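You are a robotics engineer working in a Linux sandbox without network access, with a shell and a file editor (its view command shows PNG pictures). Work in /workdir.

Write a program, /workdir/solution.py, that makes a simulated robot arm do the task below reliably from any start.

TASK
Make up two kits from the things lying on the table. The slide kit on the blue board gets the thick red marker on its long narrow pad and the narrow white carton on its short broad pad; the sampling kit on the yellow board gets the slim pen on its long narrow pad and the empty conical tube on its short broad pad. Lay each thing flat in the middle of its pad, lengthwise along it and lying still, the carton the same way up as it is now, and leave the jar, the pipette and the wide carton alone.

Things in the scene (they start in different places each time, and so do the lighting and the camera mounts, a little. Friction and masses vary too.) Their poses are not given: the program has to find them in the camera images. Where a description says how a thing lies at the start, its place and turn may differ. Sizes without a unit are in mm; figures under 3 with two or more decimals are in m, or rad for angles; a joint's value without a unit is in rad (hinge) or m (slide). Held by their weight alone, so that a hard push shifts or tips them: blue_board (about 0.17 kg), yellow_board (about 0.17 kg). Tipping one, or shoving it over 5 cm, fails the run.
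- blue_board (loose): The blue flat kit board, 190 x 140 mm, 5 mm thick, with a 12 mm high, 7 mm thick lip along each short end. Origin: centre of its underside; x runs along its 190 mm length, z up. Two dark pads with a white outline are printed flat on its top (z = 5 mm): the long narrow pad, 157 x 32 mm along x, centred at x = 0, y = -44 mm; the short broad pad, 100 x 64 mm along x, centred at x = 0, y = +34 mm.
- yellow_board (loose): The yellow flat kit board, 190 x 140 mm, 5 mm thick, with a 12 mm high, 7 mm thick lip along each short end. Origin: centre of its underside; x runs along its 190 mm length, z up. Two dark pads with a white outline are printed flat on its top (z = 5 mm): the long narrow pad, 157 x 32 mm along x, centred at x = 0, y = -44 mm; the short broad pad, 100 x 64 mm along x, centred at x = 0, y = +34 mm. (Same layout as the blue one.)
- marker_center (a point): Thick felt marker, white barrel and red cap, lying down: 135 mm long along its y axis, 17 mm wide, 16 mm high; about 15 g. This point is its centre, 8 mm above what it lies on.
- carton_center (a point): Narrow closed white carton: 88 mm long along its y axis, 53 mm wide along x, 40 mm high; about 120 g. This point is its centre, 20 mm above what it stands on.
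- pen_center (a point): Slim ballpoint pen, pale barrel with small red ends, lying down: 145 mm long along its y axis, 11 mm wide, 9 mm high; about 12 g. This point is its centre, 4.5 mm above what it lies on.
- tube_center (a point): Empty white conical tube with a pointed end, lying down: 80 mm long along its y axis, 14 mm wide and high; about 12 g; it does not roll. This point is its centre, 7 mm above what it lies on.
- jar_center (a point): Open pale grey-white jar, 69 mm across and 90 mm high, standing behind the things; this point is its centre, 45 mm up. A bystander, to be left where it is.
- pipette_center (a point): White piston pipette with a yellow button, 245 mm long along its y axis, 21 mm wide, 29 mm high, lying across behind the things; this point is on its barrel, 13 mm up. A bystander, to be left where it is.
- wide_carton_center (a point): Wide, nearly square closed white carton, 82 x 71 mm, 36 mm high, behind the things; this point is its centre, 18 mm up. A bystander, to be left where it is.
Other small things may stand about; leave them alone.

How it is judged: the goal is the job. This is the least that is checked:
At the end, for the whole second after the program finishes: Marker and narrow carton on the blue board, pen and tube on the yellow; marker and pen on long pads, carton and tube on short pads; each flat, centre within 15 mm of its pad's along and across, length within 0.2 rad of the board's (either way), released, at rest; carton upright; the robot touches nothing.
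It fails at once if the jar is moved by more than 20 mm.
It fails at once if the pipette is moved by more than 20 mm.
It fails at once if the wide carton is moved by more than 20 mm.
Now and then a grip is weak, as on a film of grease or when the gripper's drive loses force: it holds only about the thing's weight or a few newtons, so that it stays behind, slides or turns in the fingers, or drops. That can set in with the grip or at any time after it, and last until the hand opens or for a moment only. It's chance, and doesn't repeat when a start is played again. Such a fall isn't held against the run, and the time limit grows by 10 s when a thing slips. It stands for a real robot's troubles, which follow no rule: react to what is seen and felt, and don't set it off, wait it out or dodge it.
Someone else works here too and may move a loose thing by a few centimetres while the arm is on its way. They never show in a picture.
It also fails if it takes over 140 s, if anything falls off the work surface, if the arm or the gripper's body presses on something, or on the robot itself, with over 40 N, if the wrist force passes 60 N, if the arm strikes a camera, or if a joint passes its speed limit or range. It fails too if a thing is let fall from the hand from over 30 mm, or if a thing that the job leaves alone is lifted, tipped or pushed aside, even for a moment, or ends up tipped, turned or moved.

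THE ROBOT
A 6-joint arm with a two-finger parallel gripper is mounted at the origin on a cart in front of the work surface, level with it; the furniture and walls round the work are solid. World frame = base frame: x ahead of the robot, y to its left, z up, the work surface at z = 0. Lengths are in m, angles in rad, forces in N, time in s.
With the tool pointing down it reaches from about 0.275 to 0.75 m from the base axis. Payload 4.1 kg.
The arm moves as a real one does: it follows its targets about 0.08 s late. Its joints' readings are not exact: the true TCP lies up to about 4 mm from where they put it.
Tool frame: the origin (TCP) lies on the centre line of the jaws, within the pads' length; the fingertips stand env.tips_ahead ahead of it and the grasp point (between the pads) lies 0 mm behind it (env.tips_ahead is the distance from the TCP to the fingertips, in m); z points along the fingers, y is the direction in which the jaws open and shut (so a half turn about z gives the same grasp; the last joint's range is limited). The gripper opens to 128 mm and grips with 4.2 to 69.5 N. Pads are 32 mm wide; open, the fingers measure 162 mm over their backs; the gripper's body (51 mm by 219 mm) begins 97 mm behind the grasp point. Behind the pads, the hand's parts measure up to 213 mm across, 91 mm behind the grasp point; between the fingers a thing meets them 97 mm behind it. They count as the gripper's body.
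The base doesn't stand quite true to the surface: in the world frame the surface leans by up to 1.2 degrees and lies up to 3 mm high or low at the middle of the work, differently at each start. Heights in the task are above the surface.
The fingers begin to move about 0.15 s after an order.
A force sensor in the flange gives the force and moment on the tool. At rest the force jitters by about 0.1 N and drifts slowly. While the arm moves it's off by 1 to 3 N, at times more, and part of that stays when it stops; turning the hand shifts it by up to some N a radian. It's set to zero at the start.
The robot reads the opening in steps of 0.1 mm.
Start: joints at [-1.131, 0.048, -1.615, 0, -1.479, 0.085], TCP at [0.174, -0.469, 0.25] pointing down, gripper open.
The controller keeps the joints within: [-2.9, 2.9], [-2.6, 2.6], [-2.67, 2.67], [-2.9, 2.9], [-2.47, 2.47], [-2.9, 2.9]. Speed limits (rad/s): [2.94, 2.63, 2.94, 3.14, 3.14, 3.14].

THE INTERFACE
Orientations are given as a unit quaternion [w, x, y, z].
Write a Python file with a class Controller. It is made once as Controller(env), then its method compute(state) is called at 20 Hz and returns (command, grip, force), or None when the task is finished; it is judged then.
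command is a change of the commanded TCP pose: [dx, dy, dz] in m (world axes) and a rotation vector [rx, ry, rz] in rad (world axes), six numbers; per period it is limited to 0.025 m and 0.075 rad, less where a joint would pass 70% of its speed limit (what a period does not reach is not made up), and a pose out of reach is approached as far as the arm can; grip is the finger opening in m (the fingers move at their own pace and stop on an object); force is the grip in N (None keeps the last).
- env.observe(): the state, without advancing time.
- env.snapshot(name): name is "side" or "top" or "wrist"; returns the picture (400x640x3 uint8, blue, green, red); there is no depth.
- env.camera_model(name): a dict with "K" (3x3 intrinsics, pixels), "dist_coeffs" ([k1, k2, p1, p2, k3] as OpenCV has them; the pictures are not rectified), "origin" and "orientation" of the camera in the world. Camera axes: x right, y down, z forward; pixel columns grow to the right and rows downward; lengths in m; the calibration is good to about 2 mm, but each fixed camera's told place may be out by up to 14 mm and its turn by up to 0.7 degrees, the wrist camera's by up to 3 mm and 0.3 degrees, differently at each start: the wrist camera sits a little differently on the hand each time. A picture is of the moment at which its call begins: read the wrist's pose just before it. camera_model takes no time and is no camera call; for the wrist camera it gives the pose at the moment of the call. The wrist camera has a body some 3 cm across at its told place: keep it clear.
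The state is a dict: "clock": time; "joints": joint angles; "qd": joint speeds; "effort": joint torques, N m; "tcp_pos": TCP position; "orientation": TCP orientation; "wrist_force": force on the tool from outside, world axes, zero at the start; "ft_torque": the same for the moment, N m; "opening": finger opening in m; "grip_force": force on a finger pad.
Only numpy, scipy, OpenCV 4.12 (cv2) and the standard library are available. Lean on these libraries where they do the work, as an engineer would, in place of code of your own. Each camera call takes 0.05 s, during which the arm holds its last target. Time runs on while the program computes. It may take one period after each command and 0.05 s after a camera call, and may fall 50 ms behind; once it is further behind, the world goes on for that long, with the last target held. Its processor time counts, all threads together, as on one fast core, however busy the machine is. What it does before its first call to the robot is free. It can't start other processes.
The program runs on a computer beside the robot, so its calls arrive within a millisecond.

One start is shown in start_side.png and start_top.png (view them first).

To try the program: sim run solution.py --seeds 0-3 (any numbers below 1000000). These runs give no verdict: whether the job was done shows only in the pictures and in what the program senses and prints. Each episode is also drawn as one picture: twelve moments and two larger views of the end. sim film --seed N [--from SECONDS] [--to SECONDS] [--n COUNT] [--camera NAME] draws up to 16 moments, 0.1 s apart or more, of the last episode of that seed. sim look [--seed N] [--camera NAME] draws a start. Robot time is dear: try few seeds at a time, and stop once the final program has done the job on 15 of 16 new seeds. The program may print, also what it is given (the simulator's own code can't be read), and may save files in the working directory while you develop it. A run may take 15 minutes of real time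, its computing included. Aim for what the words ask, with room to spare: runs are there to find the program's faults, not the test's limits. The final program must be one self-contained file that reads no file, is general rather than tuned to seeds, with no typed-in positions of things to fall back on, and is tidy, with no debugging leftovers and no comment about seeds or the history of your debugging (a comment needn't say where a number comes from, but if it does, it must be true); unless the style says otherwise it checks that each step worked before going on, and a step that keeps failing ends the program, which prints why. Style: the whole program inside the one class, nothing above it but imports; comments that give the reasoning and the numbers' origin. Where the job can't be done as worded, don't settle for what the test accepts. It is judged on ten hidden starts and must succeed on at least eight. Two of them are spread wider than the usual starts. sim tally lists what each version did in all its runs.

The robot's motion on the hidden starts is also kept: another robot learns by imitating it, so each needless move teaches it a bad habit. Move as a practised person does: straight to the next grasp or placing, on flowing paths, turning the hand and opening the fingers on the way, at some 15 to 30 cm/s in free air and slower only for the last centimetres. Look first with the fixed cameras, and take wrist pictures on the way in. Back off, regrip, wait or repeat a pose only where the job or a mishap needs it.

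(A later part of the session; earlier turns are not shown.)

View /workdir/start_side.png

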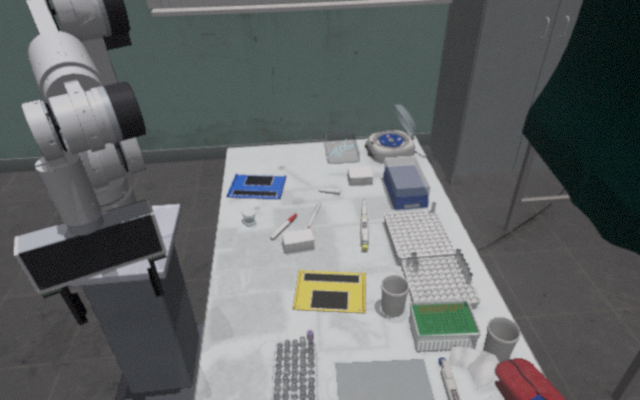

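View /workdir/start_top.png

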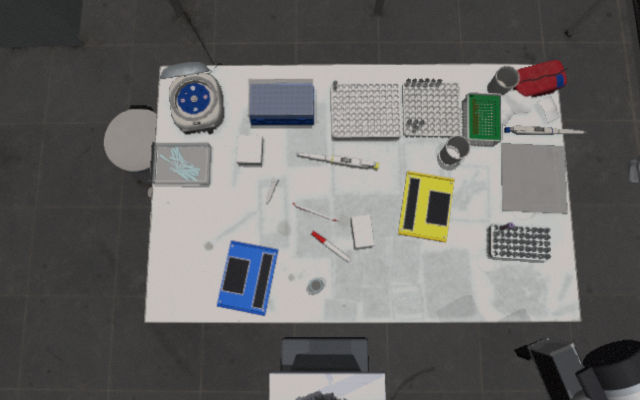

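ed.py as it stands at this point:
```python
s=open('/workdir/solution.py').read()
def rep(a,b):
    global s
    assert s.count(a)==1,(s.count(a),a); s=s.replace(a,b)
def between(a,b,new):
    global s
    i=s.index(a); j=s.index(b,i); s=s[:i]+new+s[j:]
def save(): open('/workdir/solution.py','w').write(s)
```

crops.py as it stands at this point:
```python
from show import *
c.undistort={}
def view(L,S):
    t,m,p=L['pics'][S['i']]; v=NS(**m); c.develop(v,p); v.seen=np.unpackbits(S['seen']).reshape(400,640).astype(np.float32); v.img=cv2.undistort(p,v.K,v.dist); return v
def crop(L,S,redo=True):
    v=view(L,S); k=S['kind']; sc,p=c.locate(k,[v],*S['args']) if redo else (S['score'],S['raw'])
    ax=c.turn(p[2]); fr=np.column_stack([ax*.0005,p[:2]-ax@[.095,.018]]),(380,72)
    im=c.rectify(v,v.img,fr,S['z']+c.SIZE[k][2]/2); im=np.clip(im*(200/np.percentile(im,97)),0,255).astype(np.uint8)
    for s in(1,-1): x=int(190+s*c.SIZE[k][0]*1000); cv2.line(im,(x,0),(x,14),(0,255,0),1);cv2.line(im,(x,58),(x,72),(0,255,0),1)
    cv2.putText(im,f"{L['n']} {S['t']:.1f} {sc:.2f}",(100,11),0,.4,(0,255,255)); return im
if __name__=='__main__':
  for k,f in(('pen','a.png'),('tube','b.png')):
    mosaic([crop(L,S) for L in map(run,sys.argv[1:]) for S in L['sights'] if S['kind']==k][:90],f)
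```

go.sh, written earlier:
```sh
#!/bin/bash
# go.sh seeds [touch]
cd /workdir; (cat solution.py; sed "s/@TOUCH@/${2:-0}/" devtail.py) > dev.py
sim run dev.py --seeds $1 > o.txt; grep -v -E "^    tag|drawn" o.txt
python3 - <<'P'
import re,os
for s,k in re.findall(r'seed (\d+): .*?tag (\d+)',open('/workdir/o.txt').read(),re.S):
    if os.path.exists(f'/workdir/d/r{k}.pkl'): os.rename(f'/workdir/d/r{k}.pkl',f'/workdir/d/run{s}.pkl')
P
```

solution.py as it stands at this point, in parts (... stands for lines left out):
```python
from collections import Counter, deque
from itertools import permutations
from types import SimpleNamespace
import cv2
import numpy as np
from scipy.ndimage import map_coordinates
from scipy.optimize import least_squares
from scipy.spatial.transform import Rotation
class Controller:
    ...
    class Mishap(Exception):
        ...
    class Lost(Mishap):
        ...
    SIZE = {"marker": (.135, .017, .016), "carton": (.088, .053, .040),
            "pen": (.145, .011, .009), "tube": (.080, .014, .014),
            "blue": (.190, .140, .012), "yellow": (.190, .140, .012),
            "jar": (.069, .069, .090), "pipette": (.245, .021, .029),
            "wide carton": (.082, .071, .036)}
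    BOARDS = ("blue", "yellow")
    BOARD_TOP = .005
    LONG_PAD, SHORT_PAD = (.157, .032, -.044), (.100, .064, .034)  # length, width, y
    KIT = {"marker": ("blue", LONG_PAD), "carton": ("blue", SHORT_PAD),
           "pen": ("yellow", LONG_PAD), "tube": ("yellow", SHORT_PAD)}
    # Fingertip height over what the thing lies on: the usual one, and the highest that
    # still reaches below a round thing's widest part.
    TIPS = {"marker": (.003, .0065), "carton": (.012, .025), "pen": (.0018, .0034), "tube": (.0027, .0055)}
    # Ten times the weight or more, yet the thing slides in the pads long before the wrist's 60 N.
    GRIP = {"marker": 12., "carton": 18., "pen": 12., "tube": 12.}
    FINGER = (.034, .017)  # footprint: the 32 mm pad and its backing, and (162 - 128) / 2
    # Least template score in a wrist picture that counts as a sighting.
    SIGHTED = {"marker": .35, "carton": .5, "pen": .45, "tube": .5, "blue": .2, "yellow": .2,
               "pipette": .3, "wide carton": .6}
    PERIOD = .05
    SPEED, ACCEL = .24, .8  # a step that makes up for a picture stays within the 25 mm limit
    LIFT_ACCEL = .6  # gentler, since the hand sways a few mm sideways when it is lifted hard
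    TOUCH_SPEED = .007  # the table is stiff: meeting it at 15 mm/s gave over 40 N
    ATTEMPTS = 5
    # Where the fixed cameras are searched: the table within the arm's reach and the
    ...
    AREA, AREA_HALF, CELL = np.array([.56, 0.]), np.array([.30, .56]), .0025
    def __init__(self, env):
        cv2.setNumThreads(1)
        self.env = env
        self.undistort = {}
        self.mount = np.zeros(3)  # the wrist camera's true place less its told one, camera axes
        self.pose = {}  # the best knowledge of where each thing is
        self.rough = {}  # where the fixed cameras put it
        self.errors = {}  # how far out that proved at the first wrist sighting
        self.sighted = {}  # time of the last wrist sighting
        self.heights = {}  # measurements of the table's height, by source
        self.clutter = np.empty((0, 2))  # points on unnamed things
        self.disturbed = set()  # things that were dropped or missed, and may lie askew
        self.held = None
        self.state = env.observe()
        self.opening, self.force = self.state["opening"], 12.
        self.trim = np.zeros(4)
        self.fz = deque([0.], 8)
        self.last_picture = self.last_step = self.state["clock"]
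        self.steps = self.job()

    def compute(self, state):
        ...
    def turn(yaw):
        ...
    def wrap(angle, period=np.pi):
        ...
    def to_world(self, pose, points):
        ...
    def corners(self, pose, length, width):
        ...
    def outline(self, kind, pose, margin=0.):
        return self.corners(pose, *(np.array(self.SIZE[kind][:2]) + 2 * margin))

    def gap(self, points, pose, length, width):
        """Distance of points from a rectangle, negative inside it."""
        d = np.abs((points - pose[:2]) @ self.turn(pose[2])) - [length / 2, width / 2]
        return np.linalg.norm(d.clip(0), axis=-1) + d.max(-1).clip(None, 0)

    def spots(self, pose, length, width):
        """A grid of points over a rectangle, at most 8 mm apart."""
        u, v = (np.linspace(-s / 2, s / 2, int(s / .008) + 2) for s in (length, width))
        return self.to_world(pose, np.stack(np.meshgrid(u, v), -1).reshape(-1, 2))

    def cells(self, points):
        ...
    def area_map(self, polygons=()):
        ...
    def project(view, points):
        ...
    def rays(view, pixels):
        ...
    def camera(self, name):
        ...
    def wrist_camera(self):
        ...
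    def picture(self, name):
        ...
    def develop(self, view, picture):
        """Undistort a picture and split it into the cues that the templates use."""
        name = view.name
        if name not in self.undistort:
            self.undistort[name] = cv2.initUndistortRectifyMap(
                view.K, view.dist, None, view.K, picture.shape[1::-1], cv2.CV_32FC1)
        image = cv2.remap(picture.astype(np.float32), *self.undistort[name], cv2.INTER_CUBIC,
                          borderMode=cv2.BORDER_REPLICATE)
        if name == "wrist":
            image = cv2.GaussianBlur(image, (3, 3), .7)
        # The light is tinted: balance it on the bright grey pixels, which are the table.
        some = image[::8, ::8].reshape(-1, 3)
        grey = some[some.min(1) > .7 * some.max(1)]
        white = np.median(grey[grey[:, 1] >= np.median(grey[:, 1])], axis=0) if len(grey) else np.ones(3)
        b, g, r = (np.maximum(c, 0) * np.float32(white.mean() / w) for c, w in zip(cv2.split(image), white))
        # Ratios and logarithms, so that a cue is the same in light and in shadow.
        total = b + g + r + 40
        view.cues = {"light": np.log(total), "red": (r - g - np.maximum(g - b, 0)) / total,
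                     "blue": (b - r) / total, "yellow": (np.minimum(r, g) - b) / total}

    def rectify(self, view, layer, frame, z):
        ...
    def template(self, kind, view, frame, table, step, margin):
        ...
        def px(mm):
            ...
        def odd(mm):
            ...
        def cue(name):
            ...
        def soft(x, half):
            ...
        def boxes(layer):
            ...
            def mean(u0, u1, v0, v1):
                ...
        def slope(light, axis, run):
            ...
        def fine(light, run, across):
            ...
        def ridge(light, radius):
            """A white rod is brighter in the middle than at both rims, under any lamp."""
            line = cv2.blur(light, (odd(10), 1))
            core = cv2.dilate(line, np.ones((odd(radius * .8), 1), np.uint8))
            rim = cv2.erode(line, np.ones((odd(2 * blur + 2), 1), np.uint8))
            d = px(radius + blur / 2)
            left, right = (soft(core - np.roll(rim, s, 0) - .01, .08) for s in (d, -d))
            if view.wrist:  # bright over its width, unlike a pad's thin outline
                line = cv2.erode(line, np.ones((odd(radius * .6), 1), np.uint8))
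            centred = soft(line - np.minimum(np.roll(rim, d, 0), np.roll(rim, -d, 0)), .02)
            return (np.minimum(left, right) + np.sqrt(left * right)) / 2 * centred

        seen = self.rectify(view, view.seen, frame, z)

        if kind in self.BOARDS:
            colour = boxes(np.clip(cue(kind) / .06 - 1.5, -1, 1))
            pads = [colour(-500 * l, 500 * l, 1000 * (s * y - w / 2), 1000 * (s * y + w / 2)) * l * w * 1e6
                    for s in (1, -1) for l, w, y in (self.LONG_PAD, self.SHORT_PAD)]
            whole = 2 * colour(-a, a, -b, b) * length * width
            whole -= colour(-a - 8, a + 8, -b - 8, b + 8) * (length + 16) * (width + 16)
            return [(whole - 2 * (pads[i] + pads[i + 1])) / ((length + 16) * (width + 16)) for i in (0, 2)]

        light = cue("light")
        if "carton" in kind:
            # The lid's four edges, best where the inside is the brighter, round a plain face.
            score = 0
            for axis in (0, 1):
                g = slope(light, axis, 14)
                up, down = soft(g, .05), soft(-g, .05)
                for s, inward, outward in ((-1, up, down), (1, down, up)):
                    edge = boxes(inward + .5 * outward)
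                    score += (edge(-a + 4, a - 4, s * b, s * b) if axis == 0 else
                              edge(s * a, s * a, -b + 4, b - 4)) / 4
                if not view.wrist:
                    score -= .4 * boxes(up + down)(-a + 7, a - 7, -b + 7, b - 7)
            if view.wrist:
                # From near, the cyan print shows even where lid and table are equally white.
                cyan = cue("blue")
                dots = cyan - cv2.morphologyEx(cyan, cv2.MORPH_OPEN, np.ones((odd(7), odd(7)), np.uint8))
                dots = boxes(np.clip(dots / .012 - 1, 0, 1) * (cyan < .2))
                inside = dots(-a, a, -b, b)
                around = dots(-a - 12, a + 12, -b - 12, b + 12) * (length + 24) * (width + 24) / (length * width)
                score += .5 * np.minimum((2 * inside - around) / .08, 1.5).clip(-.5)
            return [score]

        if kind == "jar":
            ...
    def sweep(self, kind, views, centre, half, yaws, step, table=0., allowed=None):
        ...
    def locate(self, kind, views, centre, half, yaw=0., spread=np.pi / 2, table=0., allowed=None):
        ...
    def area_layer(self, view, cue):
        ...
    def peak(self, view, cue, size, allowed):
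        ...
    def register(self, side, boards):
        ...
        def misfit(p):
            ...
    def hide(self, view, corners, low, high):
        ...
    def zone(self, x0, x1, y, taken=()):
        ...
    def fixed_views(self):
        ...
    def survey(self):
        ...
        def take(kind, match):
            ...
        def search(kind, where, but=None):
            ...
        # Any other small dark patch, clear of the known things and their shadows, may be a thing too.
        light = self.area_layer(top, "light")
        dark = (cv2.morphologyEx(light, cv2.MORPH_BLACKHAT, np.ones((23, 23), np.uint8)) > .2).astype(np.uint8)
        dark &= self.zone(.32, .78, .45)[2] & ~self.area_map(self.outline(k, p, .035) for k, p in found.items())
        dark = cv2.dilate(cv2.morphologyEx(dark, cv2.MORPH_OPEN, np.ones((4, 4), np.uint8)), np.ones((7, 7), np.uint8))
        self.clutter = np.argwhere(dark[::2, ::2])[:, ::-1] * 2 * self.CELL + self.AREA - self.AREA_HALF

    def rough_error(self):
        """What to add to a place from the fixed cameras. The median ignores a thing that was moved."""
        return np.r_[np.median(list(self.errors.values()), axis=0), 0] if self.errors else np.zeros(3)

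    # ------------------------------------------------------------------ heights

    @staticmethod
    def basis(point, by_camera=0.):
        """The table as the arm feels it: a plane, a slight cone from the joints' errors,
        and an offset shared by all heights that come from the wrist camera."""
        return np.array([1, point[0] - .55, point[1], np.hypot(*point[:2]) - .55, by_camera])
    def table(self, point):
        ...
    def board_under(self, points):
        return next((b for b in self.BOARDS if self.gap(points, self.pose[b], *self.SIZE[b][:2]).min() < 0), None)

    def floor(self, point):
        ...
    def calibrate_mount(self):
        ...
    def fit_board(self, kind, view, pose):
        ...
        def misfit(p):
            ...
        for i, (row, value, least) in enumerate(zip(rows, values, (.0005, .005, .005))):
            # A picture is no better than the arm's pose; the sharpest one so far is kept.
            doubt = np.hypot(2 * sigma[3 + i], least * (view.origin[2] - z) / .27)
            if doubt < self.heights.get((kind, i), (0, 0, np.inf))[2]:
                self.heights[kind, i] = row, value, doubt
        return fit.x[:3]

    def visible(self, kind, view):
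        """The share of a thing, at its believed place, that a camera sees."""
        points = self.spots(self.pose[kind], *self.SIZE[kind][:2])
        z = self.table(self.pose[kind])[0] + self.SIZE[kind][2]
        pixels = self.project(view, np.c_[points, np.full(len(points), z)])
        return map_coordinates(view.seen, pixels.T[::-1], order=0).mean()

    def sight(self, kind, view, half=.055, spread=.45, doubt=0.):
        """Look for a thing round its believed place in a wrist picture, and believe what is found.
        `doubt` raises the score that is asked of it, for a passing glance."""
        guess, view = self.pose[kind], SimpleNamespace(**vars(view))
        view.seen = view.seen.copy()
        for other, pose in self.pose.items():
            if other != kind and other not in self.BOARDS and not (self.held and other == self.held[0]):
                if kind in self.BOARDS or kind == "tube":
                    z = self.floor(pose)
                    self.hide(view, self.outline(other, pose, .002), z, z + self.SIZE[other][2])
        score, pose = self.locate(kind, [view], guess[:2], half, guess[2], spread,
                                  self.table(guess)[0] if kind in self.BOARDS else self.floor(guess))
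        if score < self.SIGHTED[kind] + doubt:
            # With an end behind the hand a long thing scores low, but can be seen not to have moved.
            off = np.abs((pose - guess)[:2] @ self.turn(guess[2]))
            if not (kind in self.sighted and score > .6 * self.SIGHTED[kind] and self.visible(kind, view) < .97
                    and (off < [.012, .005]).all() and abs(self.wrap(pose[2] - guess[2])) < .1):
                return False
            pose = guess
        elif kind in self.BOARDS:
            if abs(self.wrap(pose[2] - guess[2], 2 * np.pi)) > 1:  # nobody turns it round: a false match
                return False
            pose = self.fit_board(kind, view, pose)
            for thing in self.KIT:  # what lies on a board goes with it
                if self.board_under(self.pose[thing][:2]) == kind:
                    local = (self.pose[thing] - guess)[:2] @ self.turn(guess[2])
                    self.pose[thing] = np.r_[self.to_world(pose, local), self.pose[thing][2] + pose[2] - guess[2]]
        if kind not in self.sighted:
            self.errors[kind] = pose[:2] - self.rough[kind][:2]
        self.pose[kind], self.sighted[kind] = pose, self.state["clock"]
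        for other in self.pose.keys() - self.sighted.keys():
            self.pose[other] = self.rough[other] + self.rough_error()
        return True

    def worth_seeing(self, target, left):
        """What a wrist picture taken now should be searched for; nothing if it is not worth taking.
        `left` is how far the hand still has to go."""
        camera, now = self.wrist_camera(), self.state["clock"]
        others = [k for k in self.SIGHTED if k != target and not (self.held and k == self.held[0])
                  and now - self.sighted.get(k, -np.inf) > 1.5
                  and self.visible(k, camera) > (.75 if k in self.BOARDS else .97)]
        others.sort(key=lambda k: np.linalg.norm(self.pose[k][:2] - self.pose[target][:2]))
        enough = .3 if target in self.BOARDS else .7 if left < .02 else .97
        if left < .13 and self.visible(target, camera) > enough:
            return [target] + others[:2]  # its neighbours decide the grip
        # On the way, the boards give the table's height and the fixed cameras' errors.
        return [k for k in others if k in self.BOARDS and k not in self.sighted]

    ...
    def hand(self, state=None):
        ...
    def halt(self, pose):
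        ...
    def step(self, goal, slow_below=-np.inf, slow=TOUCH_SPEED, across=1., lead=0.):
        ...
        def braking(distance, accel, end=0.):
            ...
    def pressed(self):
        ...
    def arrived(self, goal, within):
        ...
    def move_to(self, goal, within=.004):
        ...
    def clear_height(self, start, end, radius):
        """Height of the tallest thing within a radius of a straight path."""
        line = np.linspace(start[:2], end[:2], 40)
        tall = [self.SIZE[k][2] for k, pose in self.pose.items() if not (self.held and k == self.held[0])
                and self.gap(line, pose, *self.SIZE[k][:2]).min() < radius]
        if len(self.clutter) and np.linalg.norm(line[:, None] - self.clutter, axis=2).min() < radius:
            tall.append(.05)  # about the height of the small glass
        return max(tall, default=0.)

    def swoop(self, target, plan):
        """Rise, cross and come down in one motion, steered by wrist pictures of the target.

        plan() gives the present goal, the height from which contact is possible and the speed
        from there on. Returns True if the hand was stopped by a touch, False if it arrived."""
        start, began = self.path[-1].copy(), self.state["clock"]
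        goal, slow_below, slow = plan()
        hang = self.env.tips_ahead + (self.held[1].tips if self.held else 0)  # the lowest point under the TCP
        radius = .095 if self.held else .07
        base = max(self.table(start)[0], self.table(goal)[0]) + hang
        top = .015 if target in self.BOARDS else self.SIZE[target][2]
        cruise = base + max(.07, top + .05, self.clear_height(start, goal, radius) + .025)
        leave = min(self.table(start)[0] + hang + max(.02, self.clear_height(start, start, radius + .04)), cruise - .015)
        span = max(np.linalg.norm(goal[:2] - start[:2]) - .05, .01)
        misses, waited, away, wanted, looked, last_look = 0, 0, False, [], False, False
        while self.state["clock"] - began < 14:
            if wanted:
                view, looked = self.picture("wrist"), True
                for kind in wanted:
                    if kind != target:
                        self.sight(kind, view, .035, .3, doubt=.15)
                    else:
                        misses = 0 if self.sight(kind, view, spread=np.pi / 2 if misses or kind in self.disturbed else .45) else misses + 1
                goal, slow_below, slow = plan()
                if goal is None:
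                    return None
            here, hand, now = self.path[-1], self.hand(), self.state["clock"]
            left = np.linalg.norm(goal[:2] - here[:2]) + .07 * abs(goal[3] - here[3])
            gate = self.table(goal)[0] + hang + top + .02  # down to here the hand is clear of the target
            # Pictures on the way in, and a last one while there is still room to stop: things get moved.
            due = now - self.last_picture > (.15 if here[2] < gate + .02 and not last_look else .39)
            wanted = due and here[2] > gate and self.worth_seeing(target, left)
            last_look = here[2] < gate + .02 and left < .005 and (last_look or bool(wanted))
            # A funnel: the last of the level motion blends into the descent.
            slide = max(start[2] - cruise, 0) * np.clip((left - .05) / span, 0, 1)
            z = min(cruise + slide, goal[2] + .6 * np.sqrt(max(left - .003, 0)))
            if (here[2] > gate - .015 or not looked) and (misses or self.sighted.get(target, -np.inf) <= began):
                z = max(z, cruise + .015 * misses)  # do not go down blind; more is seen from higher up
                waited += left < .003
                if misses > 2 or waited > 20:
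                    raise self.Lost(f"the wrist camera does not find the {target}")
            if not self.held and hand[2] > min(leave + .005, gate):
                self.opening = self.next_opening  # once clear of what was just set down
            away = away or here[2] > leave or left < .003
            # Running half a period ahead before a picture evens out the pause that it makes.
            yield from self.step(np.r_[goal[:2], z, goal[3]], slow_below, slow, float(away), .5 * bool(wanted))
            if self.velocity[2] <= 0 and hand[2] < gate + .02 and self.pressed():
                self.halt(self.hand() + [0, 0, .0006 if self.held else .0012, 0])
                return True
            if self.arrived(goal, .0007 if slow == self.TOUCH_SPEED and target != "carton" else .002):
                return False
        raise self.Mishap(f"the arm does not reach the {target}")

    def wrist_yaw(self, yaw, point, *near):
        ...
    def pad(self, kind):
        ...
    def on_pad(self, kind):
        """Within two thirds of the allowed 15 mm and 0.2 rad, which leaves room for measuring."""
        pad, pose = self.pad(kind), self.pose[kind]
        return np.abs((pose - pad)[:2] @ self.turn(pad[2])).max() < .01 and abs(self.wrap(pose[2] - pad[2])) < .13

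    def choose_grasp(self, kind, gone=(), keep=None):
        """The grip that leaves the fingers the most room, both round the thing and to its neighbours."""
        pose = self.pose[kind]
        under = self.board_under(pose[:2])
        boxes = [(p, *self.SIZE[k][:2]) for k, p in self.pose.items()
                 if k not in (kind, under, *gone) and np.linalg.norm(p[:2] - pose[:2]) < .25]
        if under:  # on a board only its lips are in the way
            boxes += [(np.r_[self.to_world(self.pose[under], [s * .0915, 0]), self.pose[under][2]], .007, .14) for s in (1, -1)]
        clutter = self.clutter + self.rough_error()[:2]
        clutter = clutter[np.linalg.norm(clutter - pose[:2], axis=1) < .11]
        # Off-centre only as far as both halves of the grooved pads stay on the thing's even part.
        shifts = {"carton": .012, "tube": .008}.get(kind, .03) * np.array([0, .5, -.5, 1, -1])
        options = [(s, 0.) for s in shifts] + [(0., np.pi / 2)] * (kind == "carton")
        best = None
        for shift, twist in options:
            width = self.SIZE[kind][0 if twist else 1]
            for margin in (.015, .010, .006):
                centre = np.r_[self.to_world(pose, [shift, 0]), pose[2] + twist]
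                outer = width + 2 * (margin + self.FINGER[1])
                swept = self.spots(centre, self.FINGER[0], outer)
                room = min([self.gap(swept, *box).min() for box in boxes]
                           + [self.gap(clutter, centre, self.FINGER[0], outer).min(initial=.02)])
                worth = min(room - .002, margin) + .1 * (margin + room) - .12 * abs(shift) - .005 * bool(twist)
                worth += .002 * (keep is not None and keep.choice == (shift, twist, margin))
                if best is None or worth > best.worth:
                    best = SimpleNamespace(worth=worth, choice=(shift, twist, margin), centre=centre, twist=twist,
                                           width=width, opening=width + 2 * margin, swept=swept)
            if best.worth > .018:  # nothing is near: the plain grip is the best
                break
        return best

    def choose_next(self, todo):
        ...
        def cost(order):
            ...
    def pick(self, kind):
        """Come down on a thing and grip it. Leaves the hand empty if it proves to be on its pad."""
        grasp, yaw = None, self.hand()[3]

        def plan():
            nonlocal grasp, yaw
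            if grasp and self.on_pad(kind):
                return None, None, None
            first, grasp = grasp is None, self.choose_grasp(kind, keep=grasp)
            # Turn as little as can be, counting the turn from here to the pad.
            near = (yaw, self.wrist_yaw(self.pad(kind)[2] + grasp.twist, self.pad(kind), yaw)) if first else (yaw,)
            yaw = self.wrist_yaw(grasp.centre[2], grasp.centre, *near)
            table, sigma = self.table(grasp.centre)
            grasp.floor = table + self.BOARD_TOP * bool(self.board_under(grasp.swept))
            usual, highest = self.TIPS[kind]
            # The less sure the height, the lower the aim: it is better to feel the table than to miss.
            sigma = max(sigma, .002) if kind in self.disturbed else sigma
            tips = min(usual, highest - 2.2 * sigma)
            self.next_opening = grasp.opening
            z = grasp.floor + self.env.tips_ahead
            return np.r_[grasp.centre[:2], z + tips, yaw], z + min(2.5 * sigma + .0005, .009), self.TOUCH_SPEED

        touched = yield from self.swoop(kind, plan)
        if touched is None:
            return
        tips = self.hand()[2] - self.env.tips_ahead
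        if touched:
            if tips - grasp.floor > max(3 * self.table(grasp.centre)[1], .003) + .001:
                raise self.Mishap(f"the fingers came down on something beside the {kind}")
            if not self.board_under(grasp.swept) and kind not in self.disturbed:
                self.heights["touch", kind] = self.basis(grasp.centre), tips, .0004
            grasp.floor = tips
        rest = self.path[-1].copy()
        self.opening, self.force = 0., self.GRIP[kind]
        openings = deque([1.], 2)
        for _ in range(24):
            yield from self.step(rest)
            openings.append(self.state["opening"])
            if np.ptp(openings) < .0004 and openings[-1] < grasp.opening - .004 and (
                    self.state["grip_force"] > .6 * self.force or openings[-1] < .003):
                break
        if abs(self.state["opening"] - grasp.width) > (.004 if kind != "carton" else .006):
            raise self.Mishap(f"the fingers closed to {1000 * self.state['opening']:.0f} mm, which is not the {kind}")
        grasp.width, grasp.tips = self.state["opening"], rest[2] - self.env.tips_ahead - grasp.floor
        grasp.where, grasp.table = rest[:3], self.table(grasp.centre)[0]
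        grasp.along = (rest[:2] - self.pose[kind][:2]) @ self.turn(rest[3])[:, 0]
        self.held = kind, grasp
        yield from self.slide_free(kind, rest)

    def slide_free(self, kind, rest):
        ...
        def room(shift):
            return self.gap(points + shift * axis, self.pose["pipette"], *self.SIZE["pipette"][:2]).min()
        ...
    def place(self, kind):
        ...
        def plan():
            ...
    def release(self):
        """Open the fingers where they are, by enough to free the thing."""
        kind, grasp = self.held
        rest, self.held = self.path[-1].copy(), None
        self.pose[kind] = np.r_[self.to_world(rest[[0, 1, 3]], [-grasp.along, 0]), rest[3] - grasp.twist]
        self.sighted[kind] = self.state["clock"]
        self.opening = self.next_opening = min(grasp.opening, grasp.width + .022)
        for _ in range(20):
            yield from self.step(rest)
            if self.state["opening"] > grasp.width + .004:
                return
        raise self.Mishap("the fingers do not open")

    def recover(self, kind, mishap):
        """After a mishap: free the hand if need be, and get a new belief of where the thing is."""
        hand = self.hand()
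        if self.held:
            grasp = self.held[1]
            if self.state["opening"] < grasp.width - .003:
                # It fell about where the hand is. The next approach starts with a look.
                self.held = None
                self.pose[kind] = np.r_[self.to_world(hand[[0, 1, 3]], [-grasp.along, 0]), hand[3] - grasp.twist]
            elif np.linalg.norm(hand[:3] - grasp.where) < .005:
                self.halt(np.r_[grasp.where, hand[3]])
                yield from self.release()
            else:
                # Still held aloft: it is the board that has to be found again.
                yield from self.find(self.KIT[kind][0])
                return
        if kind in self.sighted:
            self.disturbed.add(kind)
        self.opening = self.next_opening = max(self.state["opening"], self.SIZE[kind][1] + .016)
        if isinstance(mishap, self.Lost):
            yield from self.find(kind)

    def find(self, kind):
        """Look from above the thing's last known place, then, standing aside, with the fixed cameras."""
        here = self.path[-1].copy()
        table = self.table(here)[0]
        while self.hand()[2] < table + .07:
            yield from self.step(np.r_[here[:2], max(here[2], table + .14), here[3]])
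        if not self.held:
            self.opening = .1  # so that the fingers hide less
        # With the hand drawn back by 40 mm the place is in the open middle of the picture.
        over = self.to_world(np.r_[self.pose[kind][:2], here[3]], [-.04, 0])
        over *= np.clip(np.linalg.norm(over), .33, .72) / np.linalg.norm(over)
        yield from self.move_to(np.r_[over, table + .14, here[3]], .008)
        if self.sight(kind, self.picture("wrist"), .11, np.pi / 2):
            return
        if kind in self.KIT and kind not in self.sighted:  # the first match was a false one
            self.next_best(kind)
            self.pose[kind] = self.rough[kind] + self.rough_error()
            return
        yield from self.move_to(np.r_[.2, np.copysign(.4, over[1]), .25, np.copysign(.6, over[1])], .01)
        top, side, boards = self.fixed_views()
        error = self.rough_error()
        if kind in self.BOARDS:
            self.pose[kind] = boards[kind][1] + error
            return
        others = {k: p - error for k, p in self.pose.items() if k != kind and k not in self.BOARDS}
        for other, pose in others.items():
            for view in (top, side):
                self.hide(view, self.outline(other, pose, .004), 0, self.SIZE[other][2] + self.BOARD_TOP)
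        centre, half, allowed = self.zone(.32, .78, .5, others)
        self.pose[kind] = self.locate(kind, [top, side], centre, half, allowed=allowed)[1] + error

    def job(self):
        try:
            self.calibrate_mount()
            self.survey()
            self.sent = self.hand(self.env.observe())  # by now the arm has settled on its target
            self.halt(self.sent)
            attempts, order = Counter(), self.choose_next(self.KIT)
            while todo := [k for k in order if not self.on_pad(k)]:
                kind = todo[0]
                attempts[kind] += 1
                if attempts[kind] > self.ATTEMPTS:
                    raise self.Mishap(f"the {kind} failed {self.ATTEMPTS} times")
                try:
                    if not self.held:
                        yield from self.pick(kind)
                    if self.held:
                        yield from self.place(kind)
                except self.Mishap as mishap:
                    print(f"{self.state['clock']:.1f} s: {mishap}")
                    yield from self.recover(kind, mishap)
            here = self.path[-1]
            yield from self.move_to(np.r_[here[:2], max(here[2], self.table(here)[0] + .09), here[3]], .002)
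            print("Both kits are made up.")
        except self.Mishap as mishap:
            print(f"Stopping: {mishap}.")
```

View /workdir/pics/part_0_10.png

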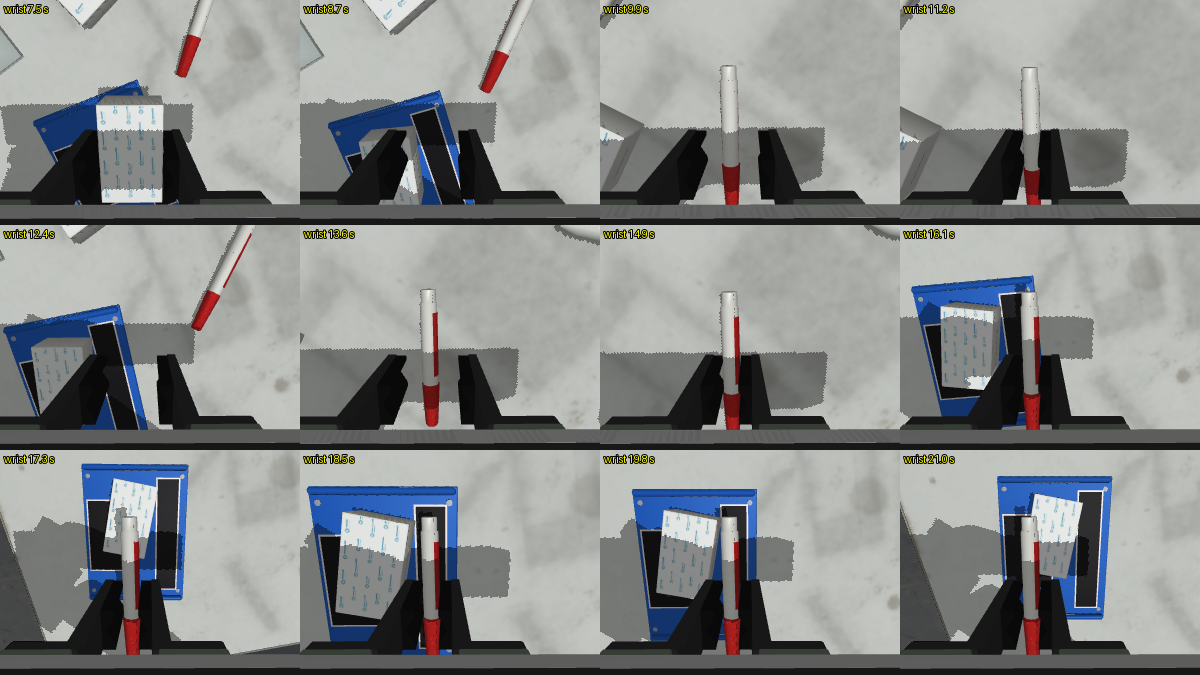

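```bash
cd /workdir; python3 - <<'E'
from ed import *
between('''                # From near, the cyan print''','''            return [score]''','''                # From near, the cyan print shows even where lid and table are equally white.
                # It counts only on white: a board's colours and its dark pads rule a place out.
                cyan, square = cue("blue"), np.ones((odd(8), odd(8)), np.uint8)
                foreign = ((cyan > .2) | (cue("yellow") > .1) | (light < view.white - 1.2)).astype(np.uint8)
                dots = np.clip(cv2.morphologyEx(cyan, cv2.MORPH_TOPHAT, square) / .012 - 1, 0, 1)
                dots = boxes(cv2.dilate(dots * (1 - cv2.dilate(foreign, square)), square))
                inside = dots(-a, a, -b, b)
                around = dots(-a - 14, a + 14, -b - 14, b + 14) * (length + 28) * (width + 28) / (length * width)
                score += 2 * inside - around - 2 * boxes(foreign)(-a + 3, a - 3, -b + 3, b - 3)
''')
rep('''        total = b + g + r + 40
''','''        total = b + g + r + 40
        view.white = np.log(white.sum() + 40)
''')
rep('''    def spots(self''','''    def distance(self, points, kind):
        """Distance of points from a thing where it is believed to be. The jar is round."""
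        if kind == "jar":
            return self.gap(points, self.pose[kind], 0, 0) - self.SIZE[kind][0] / 2
        return self.gap(points, self.pose[kind], *self.SIZE[kind][:2])

    def spots(self''')
rep("self.gap(points, self.pose[b], *self.SIZE[b][:2]).min()","self.distance(points, b).min()")
rep('''        tall = [self.SIZE[k][2] for k, pose in self.pose.items() if not (self.held and k == self.held[0])
                and self.gap(line, pose, *self.SIZE[k][:2]).min() < radius]''','''        tall = [self.SIZE[k][2] for k in self.lying() if self.distance(line, k).min() < radius]''')
rep('''self.gap(points + shift * axis, self.pose["pipette"], *self.SIZE["pipette"][:2]).min()''','''self.distance(points + shift * axis, "pipette").min()''')
between("        boxes = [(p, *self.SIZE","        clutter = self.clutter +",'''        near = [k for k in self.lying() if k not in (kind, under, *gone) and self.distance(pose[:2], k) < .12]
        # On a board only its lips are in the way.
        lips = [np.r_[self.to_world(self.pose[under], [x, 0]), self.pose[under][2]] for x in (.0915, -.0915) if under]
''')
rep('''                room = min([self.gap(swept, *box).min() for box in boxes]
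''','''                room = min([self.distance(swept, k).min() for k in near]
                           + [self.gap(swept, lip, .007, .14).min() for lip in lips]
''')
rep("self.clutter + self.rough_error()[:2]","self.clutter + self.rough_error(pose)[:2]")
between("    def rough_error(","    # ------------------------------------------------------------------ heights",'''    def rough_error(self, point):
        """What to add to a place from the fixed cameras: the mean of the errors found so far,
        the nearest counting most. An error far from the rest is a thing that was moved."""
        if not self.errors:
            return np.zeros(3)
        errors = np.array(list(self.errors.values()))
        usual = np.linalg.norm(errors - np.median(errors, axis=0), axis=1) < .012
        apart = np.array([np.linalg.norm(self.rough[k][:2] - point[:2]) for k in self.errors])
        return np.r_[np.average(errors, axis=0, weights=(usual + .001) / (apart ** 2 + .01)), 0]

''')
rep("self.rough[other] + self.rough_error()","self.rough[other] + self.rough_error(self.rough[other])")
rep("self.rough[kind] + self.rough_error()","self.rough[kind] + self.rough_error(self.rough[kind])")
rep("error = self.rough_error()","error = self.rough_error(over)")
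rep('''    def visible(self''','''    def lying(self):
        """Everything that is not in the hand."""
        return [k for k in self.pose if not (self.held and k == self.held[0])]

    def visible(self''')
between("        for other, pose in self.pose.items():\n            if other != kind and other not","        if score < self.SIGHTED[kind] + doubt",'''        others = [k for k in self.lying() if k != kind and k not in self.BOARDS]
        if kind in self.BOARDS or kind == "tube":  # things cover a board, and other rods look like the tube
            for other in others:
                z = self.floor(self.pose[other])
                self.hide(view, self.outline(other, self.pose[other], .003), z, z + self.SIZE[other][2])
        if kind in self.BOARDS:
            score, pose = self.locate(kind, [view], guess[:2], half, guess[2], spread, self.table(guess)[0])
        else:
            free = 1 - self.area_map(self.outline(k, self.pose[k], -.003) for k in others)
            score, pose = self.locate(kind, [view], guess[:2], half, guess[2], spread, self.floor(guess), free)
''')
rep("[k for k in self.SIGHTED if k != target and not (self.held and k == self.held[0])\n","[k for k in self.lying() if k != target and k in self.SIGHTED\n")
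rep('''        self.pose[kind], self.sighted[kind] = pose, self.state["clock"]
''','''        self.pose[kind], self.sighted[kind] = pose, self.state["clock"]
        self.unseen.discard(kind)
''')
rep('''        self.held = None
        self.state''','''        self.unseen = set()  # things that have not been sighted since they were gripped
        self.held = None
        self.state''')
rep('''        self.held = kind, grasp
''','''        self.held = kind, grasp
        self.unseen.add(kind)
''')
rep('''        """Within two thirds of the allowed 15 mm and 0.2 rad, which leaves room for measuring."""
        pad, pose = self.pad(kind), self.pose[kind]
        return np.abs((pose - pad)[:2] @ self.turn(pad[2])).max() < .01 and abs(self.wrap(pose[2] - pad[2])) < .13
''','''        """Seen within two thirds of the allowed 15 mm and 0.2 rad, which leaves room for measuring."""
        pad, pose = self.pad(kind), self.pose[kind]
        return (kind not in self.unseen and np.abs((pose - pad)[:2] @ self.turn(pad[2])).max() < .01
                and abs(self.wrap(pose[2] - pad[2])) < .13)
''')
rep("kind = todo[0]","kind = self.held[0] if self.held else todo[0]")
rep('''        self.sighted[kind] = self.state["clock"]
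        self.opening = self.next''','''        self.opening = self.next''')
rep('''        self.opening = self.next_opening = max(self.state["opening"], self.SIZE[kind][1] + .016)
''','''        if self.opening == 0:
            # Come to a stop while the fingers open and whatever fell comes to rest.
            self.opening = self.next_opening = max(self.state["opening"], self.SIZE[kind][1]) + .016
            stop = self.path[-1] + .18 * self.velocity * [1, 1, self.velocity[2] > 0, 1]
            for _ in range(8):
                yield from self.step(stop)
''')
rep('"blue": .2, "yellow": .2','"blue": .16, "yellow": .16')
save()
E
cat > re.py_ <<'E'
E
rm re.py_; cat > c2.py <<'E'
from crops import *
A=[];
for L in map(run,sys.argv[1:]):
    for S in L['sights']:
        if S['kind']=='carton':
            v=view(L,S); S['score'],S['pose']=c.locate('carton',[v],*S['args']); S['ok']=True; A.append((S['score'],tile(L,S,.5*1.2)))
A.sort(key=lambda a:a[0]); print(np.round([a[0] for a in A],2)); mosaic([a[1] for a in A[:15]+A[15::6]][:30])
E
python3 c2.py 1 2 3 4 5 6 7 8 9 11
```

View /workdir/a.png

```text
[1.23 1.24 1.28 1.29 1.33 1.37 1.41 1.42 1.44 1.46 1.47 1.47 1.47 1.5
 1.51 1.52 1.53 1.54 1.54 1.55 1.55 1.55 1.55 1.55 1.56 1.56 1.56 1.56
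 1.56 1.57 1.57 1.6  1.6  1.6  1.6  1.61 1.62 1.62 1.63 1.63 1.64 1.64
 1.67 1.67 1.68 1.71 1.71 1.71 1.73 1.73 1.74 1.74 1.74 1.75 1.75 1.75]
```

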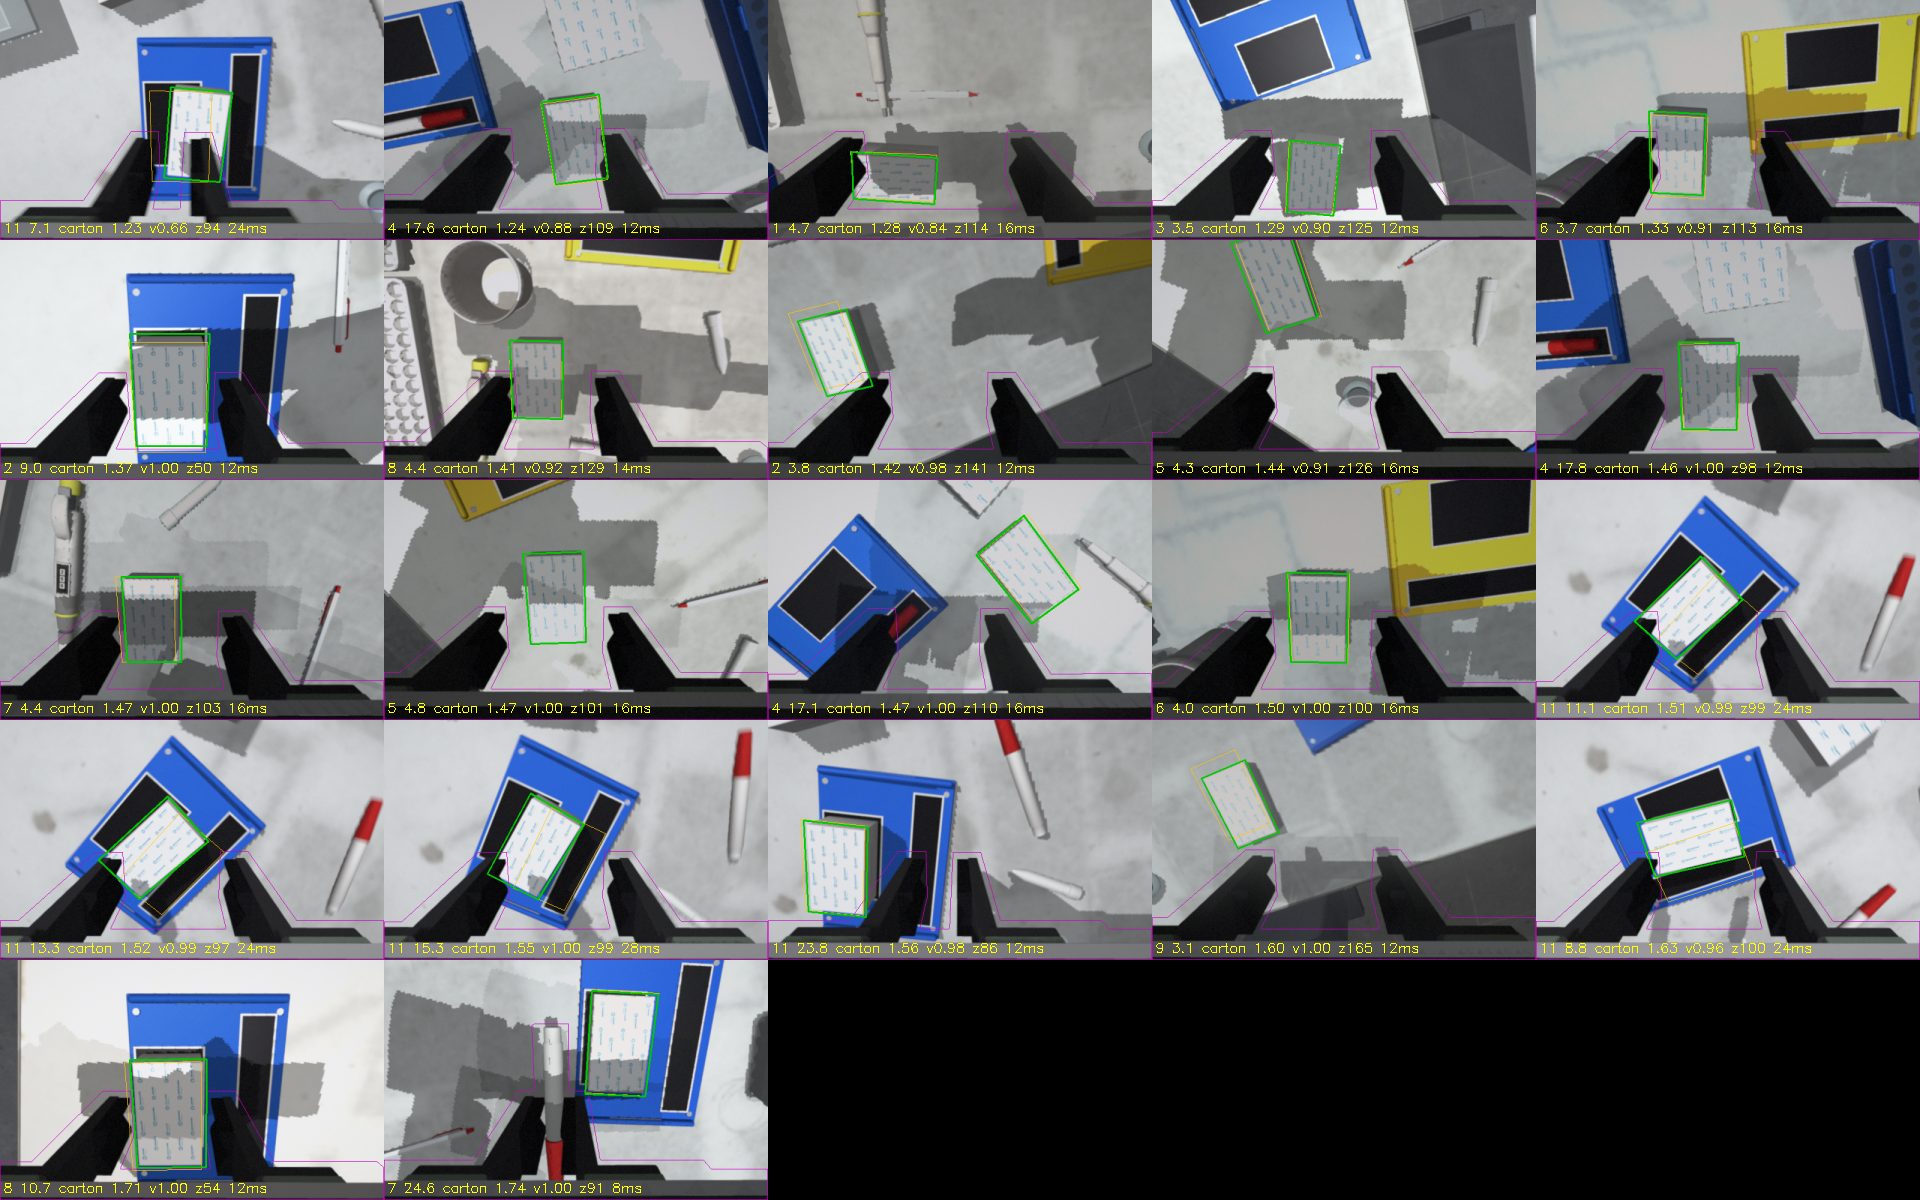

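```bash
cd /workdir; sed -i 's/"carton": .5, "pen"/"carton": .8, "pen"/; s/"wide carton": .6}/"wide carton": .9}/' solution.py; ./go.sh 10,12 0 "carton=.1,pen=.03,marker=.12,tube=.16"; ./go.sh 20,23,24,26
```

```text
seed 10: ran (26.46 s, 1.36 s of it while the program computed)
  peaks (forces smoothed over 0.04 s; joint_speed as a share of its limit): {'wrist_N': 19.76, 'joint_speed': 0.28}
  printed:
    5.11 at carton touched=False xy=[ 0.636 -0.053] yaw=-1.81 tips-table=13.86 sig=2.21
       grip 52.9 F=18.0 [0.    0.    0.006] worth 10
       inject drop carton [ 0.544  0.278  0.099 -0.582]
    7.9 s: the carton slipped out of the fingers
    9.46 at carton touched=False xy=[0.531 0.332] yaw=-0.40 tips-table=18.78 sig=3.54
       grip 52.9 F=18.0 [0.    0.    0.015] worth 20
    11.66 at blue touched=True xy=[0.516 0.368] yaw=-0.22 tips-table=13.48 sig=1.48
       placed carton [ 2.6 -4. ] -0.0
    14.71 at marker touched=False xy=[0.602 0.15 ] yaw=-0.89 tips-table=3.60 sig=1.34
       grip 15.6 F=12.0 [0.    0.    0.015] worth 20
       inject drop marker [ 0.564  0.205  0.094 -0.633]
    16.5 s: the marker slipped out of the fingers
    19.31 at marker touched=False xy=[0.493 0.31 ] yaw=-0.22 tips-table=7.76 sig=1.38
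    19.8 s: the fingers closed to 0 mm, which is not the marker
    20.21 at marker touched=False xy=[0.493 0.31 ] yaw=-0.22 tips-table=7.13 sig=1.38
    20.7 s: the fingers closed to 0 mm, which is not the marker
    23.36 at marker touched=False xy=[0.504 0.307] yaw=-0.22 tips-table=7.66 sig=1.37
    23.8 s: the fingers closed to 0 mm, which is not the marker
    24.26 at marker touched=False xy=[0.504 0.307] yaw=-0.22 tips-table=7.06 sig=1.37
    24.8 s: the fingers closed to 0 mm, which is not the marker
    Stopping: the marker failed 5 times.
seed 12: ran (36.78 s, 1.43 s of it while the program computed)
  peaks (forces smoothed over 0.04 s; joint_speed as a share of its limit): {'wrist_N': 13.76, 'joint_speed': 0.52}
  printed:
    4.83 at carton touched=False xy=[ 0.617 -0.153] yaw=-2.15 tips-table=13.58 sig=1.46
       grip 52.9 F=17.9 [0.    0.    0.015] worth 20
       inject drop carton [ 0.584 -0.224  0.103 -1.274]
    7.0 s: the carton slipped out of the fingers
    8.88 at carton touched=False xy=[ 0.56  -0.239] yaw=-0.86 tips-table=18.73 sig=0.99
       grip 53.6 F=17.7 [-0.012  0.     0.006] worth -13
    10.98 at blue touched=True xy=[ 0.529 -0.309] yaw=-0.20 tips-table=20.83 sig=0.76
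       placed carton [ 1.8 -2.9] 0.0
    14.73 at tube touched=False xy=[0.547 0.051] yaw=-1.20 tips-table=1.84 sig=1.91
       grip 13.4 F=12.0 [0.   0.   0.01] worth 14
       inject drop tube [ 0.514  0.224  0.085 -0.682]
    17.0 s: the tube slipped out of the fingers
    20.28 at tube touched=False xy=[0.515 0.322] yaw=-0.18 tips-table=6.57 sig=1.96
       grip 13.4 F=12.0 [-0.008  0.     0.006] worth -25
    22.08 at yellow touched=True xy=[0.478 0.376] yaw=-0.24 tips-table=10.77 sig=0.89
       placed tube [-0.9  1. ] 0.029
    25.03 at pen touched=False xy=[0.61  0.202] yaw=-0.86 tips-table=2.16 sig=0.86
       grip 9.2 F=12.0 [0.    0.    0.015] worth 20
       inject drop pen [ 0.515  0.425  0.085 -0.305]
    27.5 s: the pen slipped out of the fingers
    28.43 at pen touched=None xy=[0.506 0.452] yaw=-0.24 tips-table=81.34 sig=0.88
    31.48 at marker touched=False xy=[0.652 0.09 ] yaw=0.36 tips-table=3.63 sig=0.95
       grip 15.6 F=12.0 [0.    0.    0.015] worth 20
       inject drop marker [ 0.553 -0.278  0.091 -0.076]
    34.5 s: the marker slipped out of the fingers
    35.08 at marker touched=None xy=[ 0.524 -0.395] yaw=-0.21 tips-table=71.87 sig=0.80
    Both kits are made up.
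2 run
seed 20: ran (31.08 s, 1.33 s of it while the program computed)
  peaks (forces smoothed over 0.04 s; joint_speed as a share of its limit): {'wrist_N': 15.93, 'joint_speed': 0.55}; upsets: ['marker was moved 26 mm at 3.3 s']
  printed:
    5.23 at carton touched=False xy=[ 0.602 -0.024] yaw=-1.41 tips-table=13.95 sig=3.09
       grip 52.9 F=18.0 [0.    0.    0.015] worth 20
    8.53 at blue touched=True xy=[ 0.519 -0.33 ] yaw=0.01 tips-table=14.37 sig=0.82
       placed carton [ 1.7 -1.8] -0.027
    11.63 at marker touched=False xy=[ 0.626 -0.158] yaw=-0.38 tips-table=3.65 sig=1.34
       grip 15.5 F=12.0 [0.03  0.    0.015] worth 17
    15.38 at blue touched=False xy=[ 0.488 -0.407] yaw=0.01 tips-table=9.44 sig=0.91
       placed marker [-1. -2.] 0.0
    18.93 at tube touched=False xy=[ 0.452 -0.074] yaw=1.59 tips-table=2.15 sig=1.70
       grip 13.4 F=12.0 [0.    0.    0.015] worth 20
    22.68 at yellow touched=False xy=[0.429 0.27 ] yaw=0.28 tips-table=8.36 sig=0.85
       placed tube [-1.  2.] 0.03
    25.48 at pen touched=False xy=[0.555 0.14 ] yaw=-0.58 tips-table=2.31 sig=0.81
       grip 9.2 F=12.0 [0.    0.    0.015] worth 20
    28.78 at yellow touched=False xy=[0.407 0.344] yaw=0.28 tips-table=7.74 sig=0.76
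       placed pen [-0.  3.] -0.017
    Both kits are made up.
seed 23: ran (31.97 s, 1.47 s of it while the program computed)
  peaks (forces smoothed over 0.04 s; joint_speed as a share of its limit): {'wrist_N': 21.89, 'joint_speed': 0.5}; upsets: ['marker was moved 27 mm at 3.5 s']
  printed:
    5.17 at carton touched=False xy=[0.534 0.02 ] yaw=0.92 tips-table=13.60 sig=1.96
       grip 88.1 F=17.9 [0.    1.571 0.015] worth 15
    8.57 at blue touched=True xy=[0.534 0.313] yaw=1.33 tips-table=16.00 sig=0.87
       placed carton [-0.5  0.5] 0.0
    12.07 at tube touched=False xy=[0.711 0.088] yaw=1.81 tips-table=2.85 sig=1.51
       grip 13.4 F=12.0 [0.    0.    0.006] worth 4
    16.12 at yellow touched=False xy=[ 0.445 -0.309] yaw=-0.18 tips-table=7.91 sig=0.85
       placed tube [-4.  0.] -0.0
    19.37 at pen touched=True xy=[ 0.667 -0.163] yaw=-1.22 tips-table=1.02 sig=1.32
       grip 10.1 F=12.0 [0.03  0.    0.015] worth 17
    22.82 at yellow touched=False xy=[ 0.429 -0.227] yaw=-0.18 tips-table=7.45 sig=0.75
       placed pen [-1. -1.] 0.0
    26.02 at marker touched=False xy=[ 0.651 -0.059] yaw=0.42 tips-table=3.70 sig=0.37
       grip 15.5 F=11.9 [0.    0.    0.015] worth 20
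    29.67 at blue touched=False xy=[0.512 0.239] yaw=-0.24 tips-table=9.12 sig=0.76
       placed marker [-0.  2.] 0.0
    Both kits are made up.
seed 24: ran (30.82 s, 1.82 s of it while the program computed)
  peaks (forces smoothed over 0.04 s; joint_speed as a share of its limit): {'wrist_N': 15.67, 'joint_speed': 0.59}; upsets: ['marker was moved 35 mm at 3.7 s']
  printed:
    5.72 at pen touched=True xy=[ 0.433 -0.042] yaw=-1.90 tips-table=0.77 sig=1.73
       grip 9.3 F=12.0 [0.    0.    0.015] worth 20
    9.72 at yellow touched=False xy=[0.464 0.419] yaw=-0.25 tips-table=7.11 sig=1.14
       placed pen [-1.  2.] -0.017
    13.53 at tube touched=False xy=[0.584 0.102] yaw=-0.49 tips-table=3.34 sig=0.85
       grip 13.4 F=12.0 [0.    0.    0.015] worth 20
    16.88 at yellow touched=False xy=[0.445 0.343] yaw=-0.25 tips-table=8.77 sig=0.69
       placed tube [-1.  1.] 0.0
    19.18 at carton touched=False xy=[0.462 0.188] yaw=-0.76 tips-table=13.40 sig=0.48
       grip 53.1 F=17.9 [0.    0.    0.015] worth 20
    22.62 at blue touched=True xy=[ 0.463 -0.209] yaw=-0.00 tips-table=18.85 sig=0.53
       placed carton [ 0.5 -1.1] -0.0
    25.23 at marker touched=False xy=[ 0.512 -0.05 ] yaw=-0.96 tips-table=3.65 sig=0.49
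       grip 15.5 F=12.0 [0.    0.    0.015] worth 20
    28.52 at blue touched=True xy=[ 0.463 -0.287] yaw=0.00 tips-table=9.10 sig=0.69
       placed marker [0.4 0.7] 0.0
    Both kits are made up.
seed 26: ran (31.82 s, 1.57 s of it while the program computed)
  peaks (forces smoothed over 0.04 s; joint_speed as a share of its limit): {'wrist_N': 9.11, 'joint_speed': 0.36}
  printed:
    5.32 at carton touched=False xy=[0.554 0.007] yaw=-1.91 tips-table=13.68 sig=2.30
       grip 52.9 F=18.0 [0.    0.    0.015] worth 20
    9.07 at blue touched=True xy=[0.551 0.299] yaw=0.11 tips-table=15.31 sig=1.83
       placed carton [ 2.4 -0.5] -0.0
    12.52 at marker touched=False xy=[0.707 0.067] yaw=-0.39 tips-table=2.69 sig=2.00
       grip 15.5 F=12.0 [0.    0.    0.015] worth 20
    15.67 at blue touched=False xy=[0.559 0.222] yaw=0.11 tips-table=8.07 sig=1.62
       placed marker [ 1. -0.] 0.018
    19.22 at pen touched=False xy=[ 0.668 -0.048] yaw=0.38 tips-table=0.27 sig=1.64
       grip 9.3 F=12.0 [0.    0.    0.015] worth 20
    23.42 at yellow touched=False xy=[ 0.532 -0.305] yaw=-0.22 tips-table=5.46 sig=1.18
       placed pen [-2.  0.] -0.033
    26.22 at tube touched=False xy=[ 0.612 -0.248] yaw=0.14 tips-table=3.27 sig=1.07
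       grip 13.4 F=12.0 [0.004 0.    0.01 ] worth 13
    29.47 at yellow touched=False xy=[ 0.52  -0.385] yaw=-0.21 tips-table=8.85 sig=0.98
       placed tube [0. 1.] -0.0
    Both kits are made up.
4 run
```

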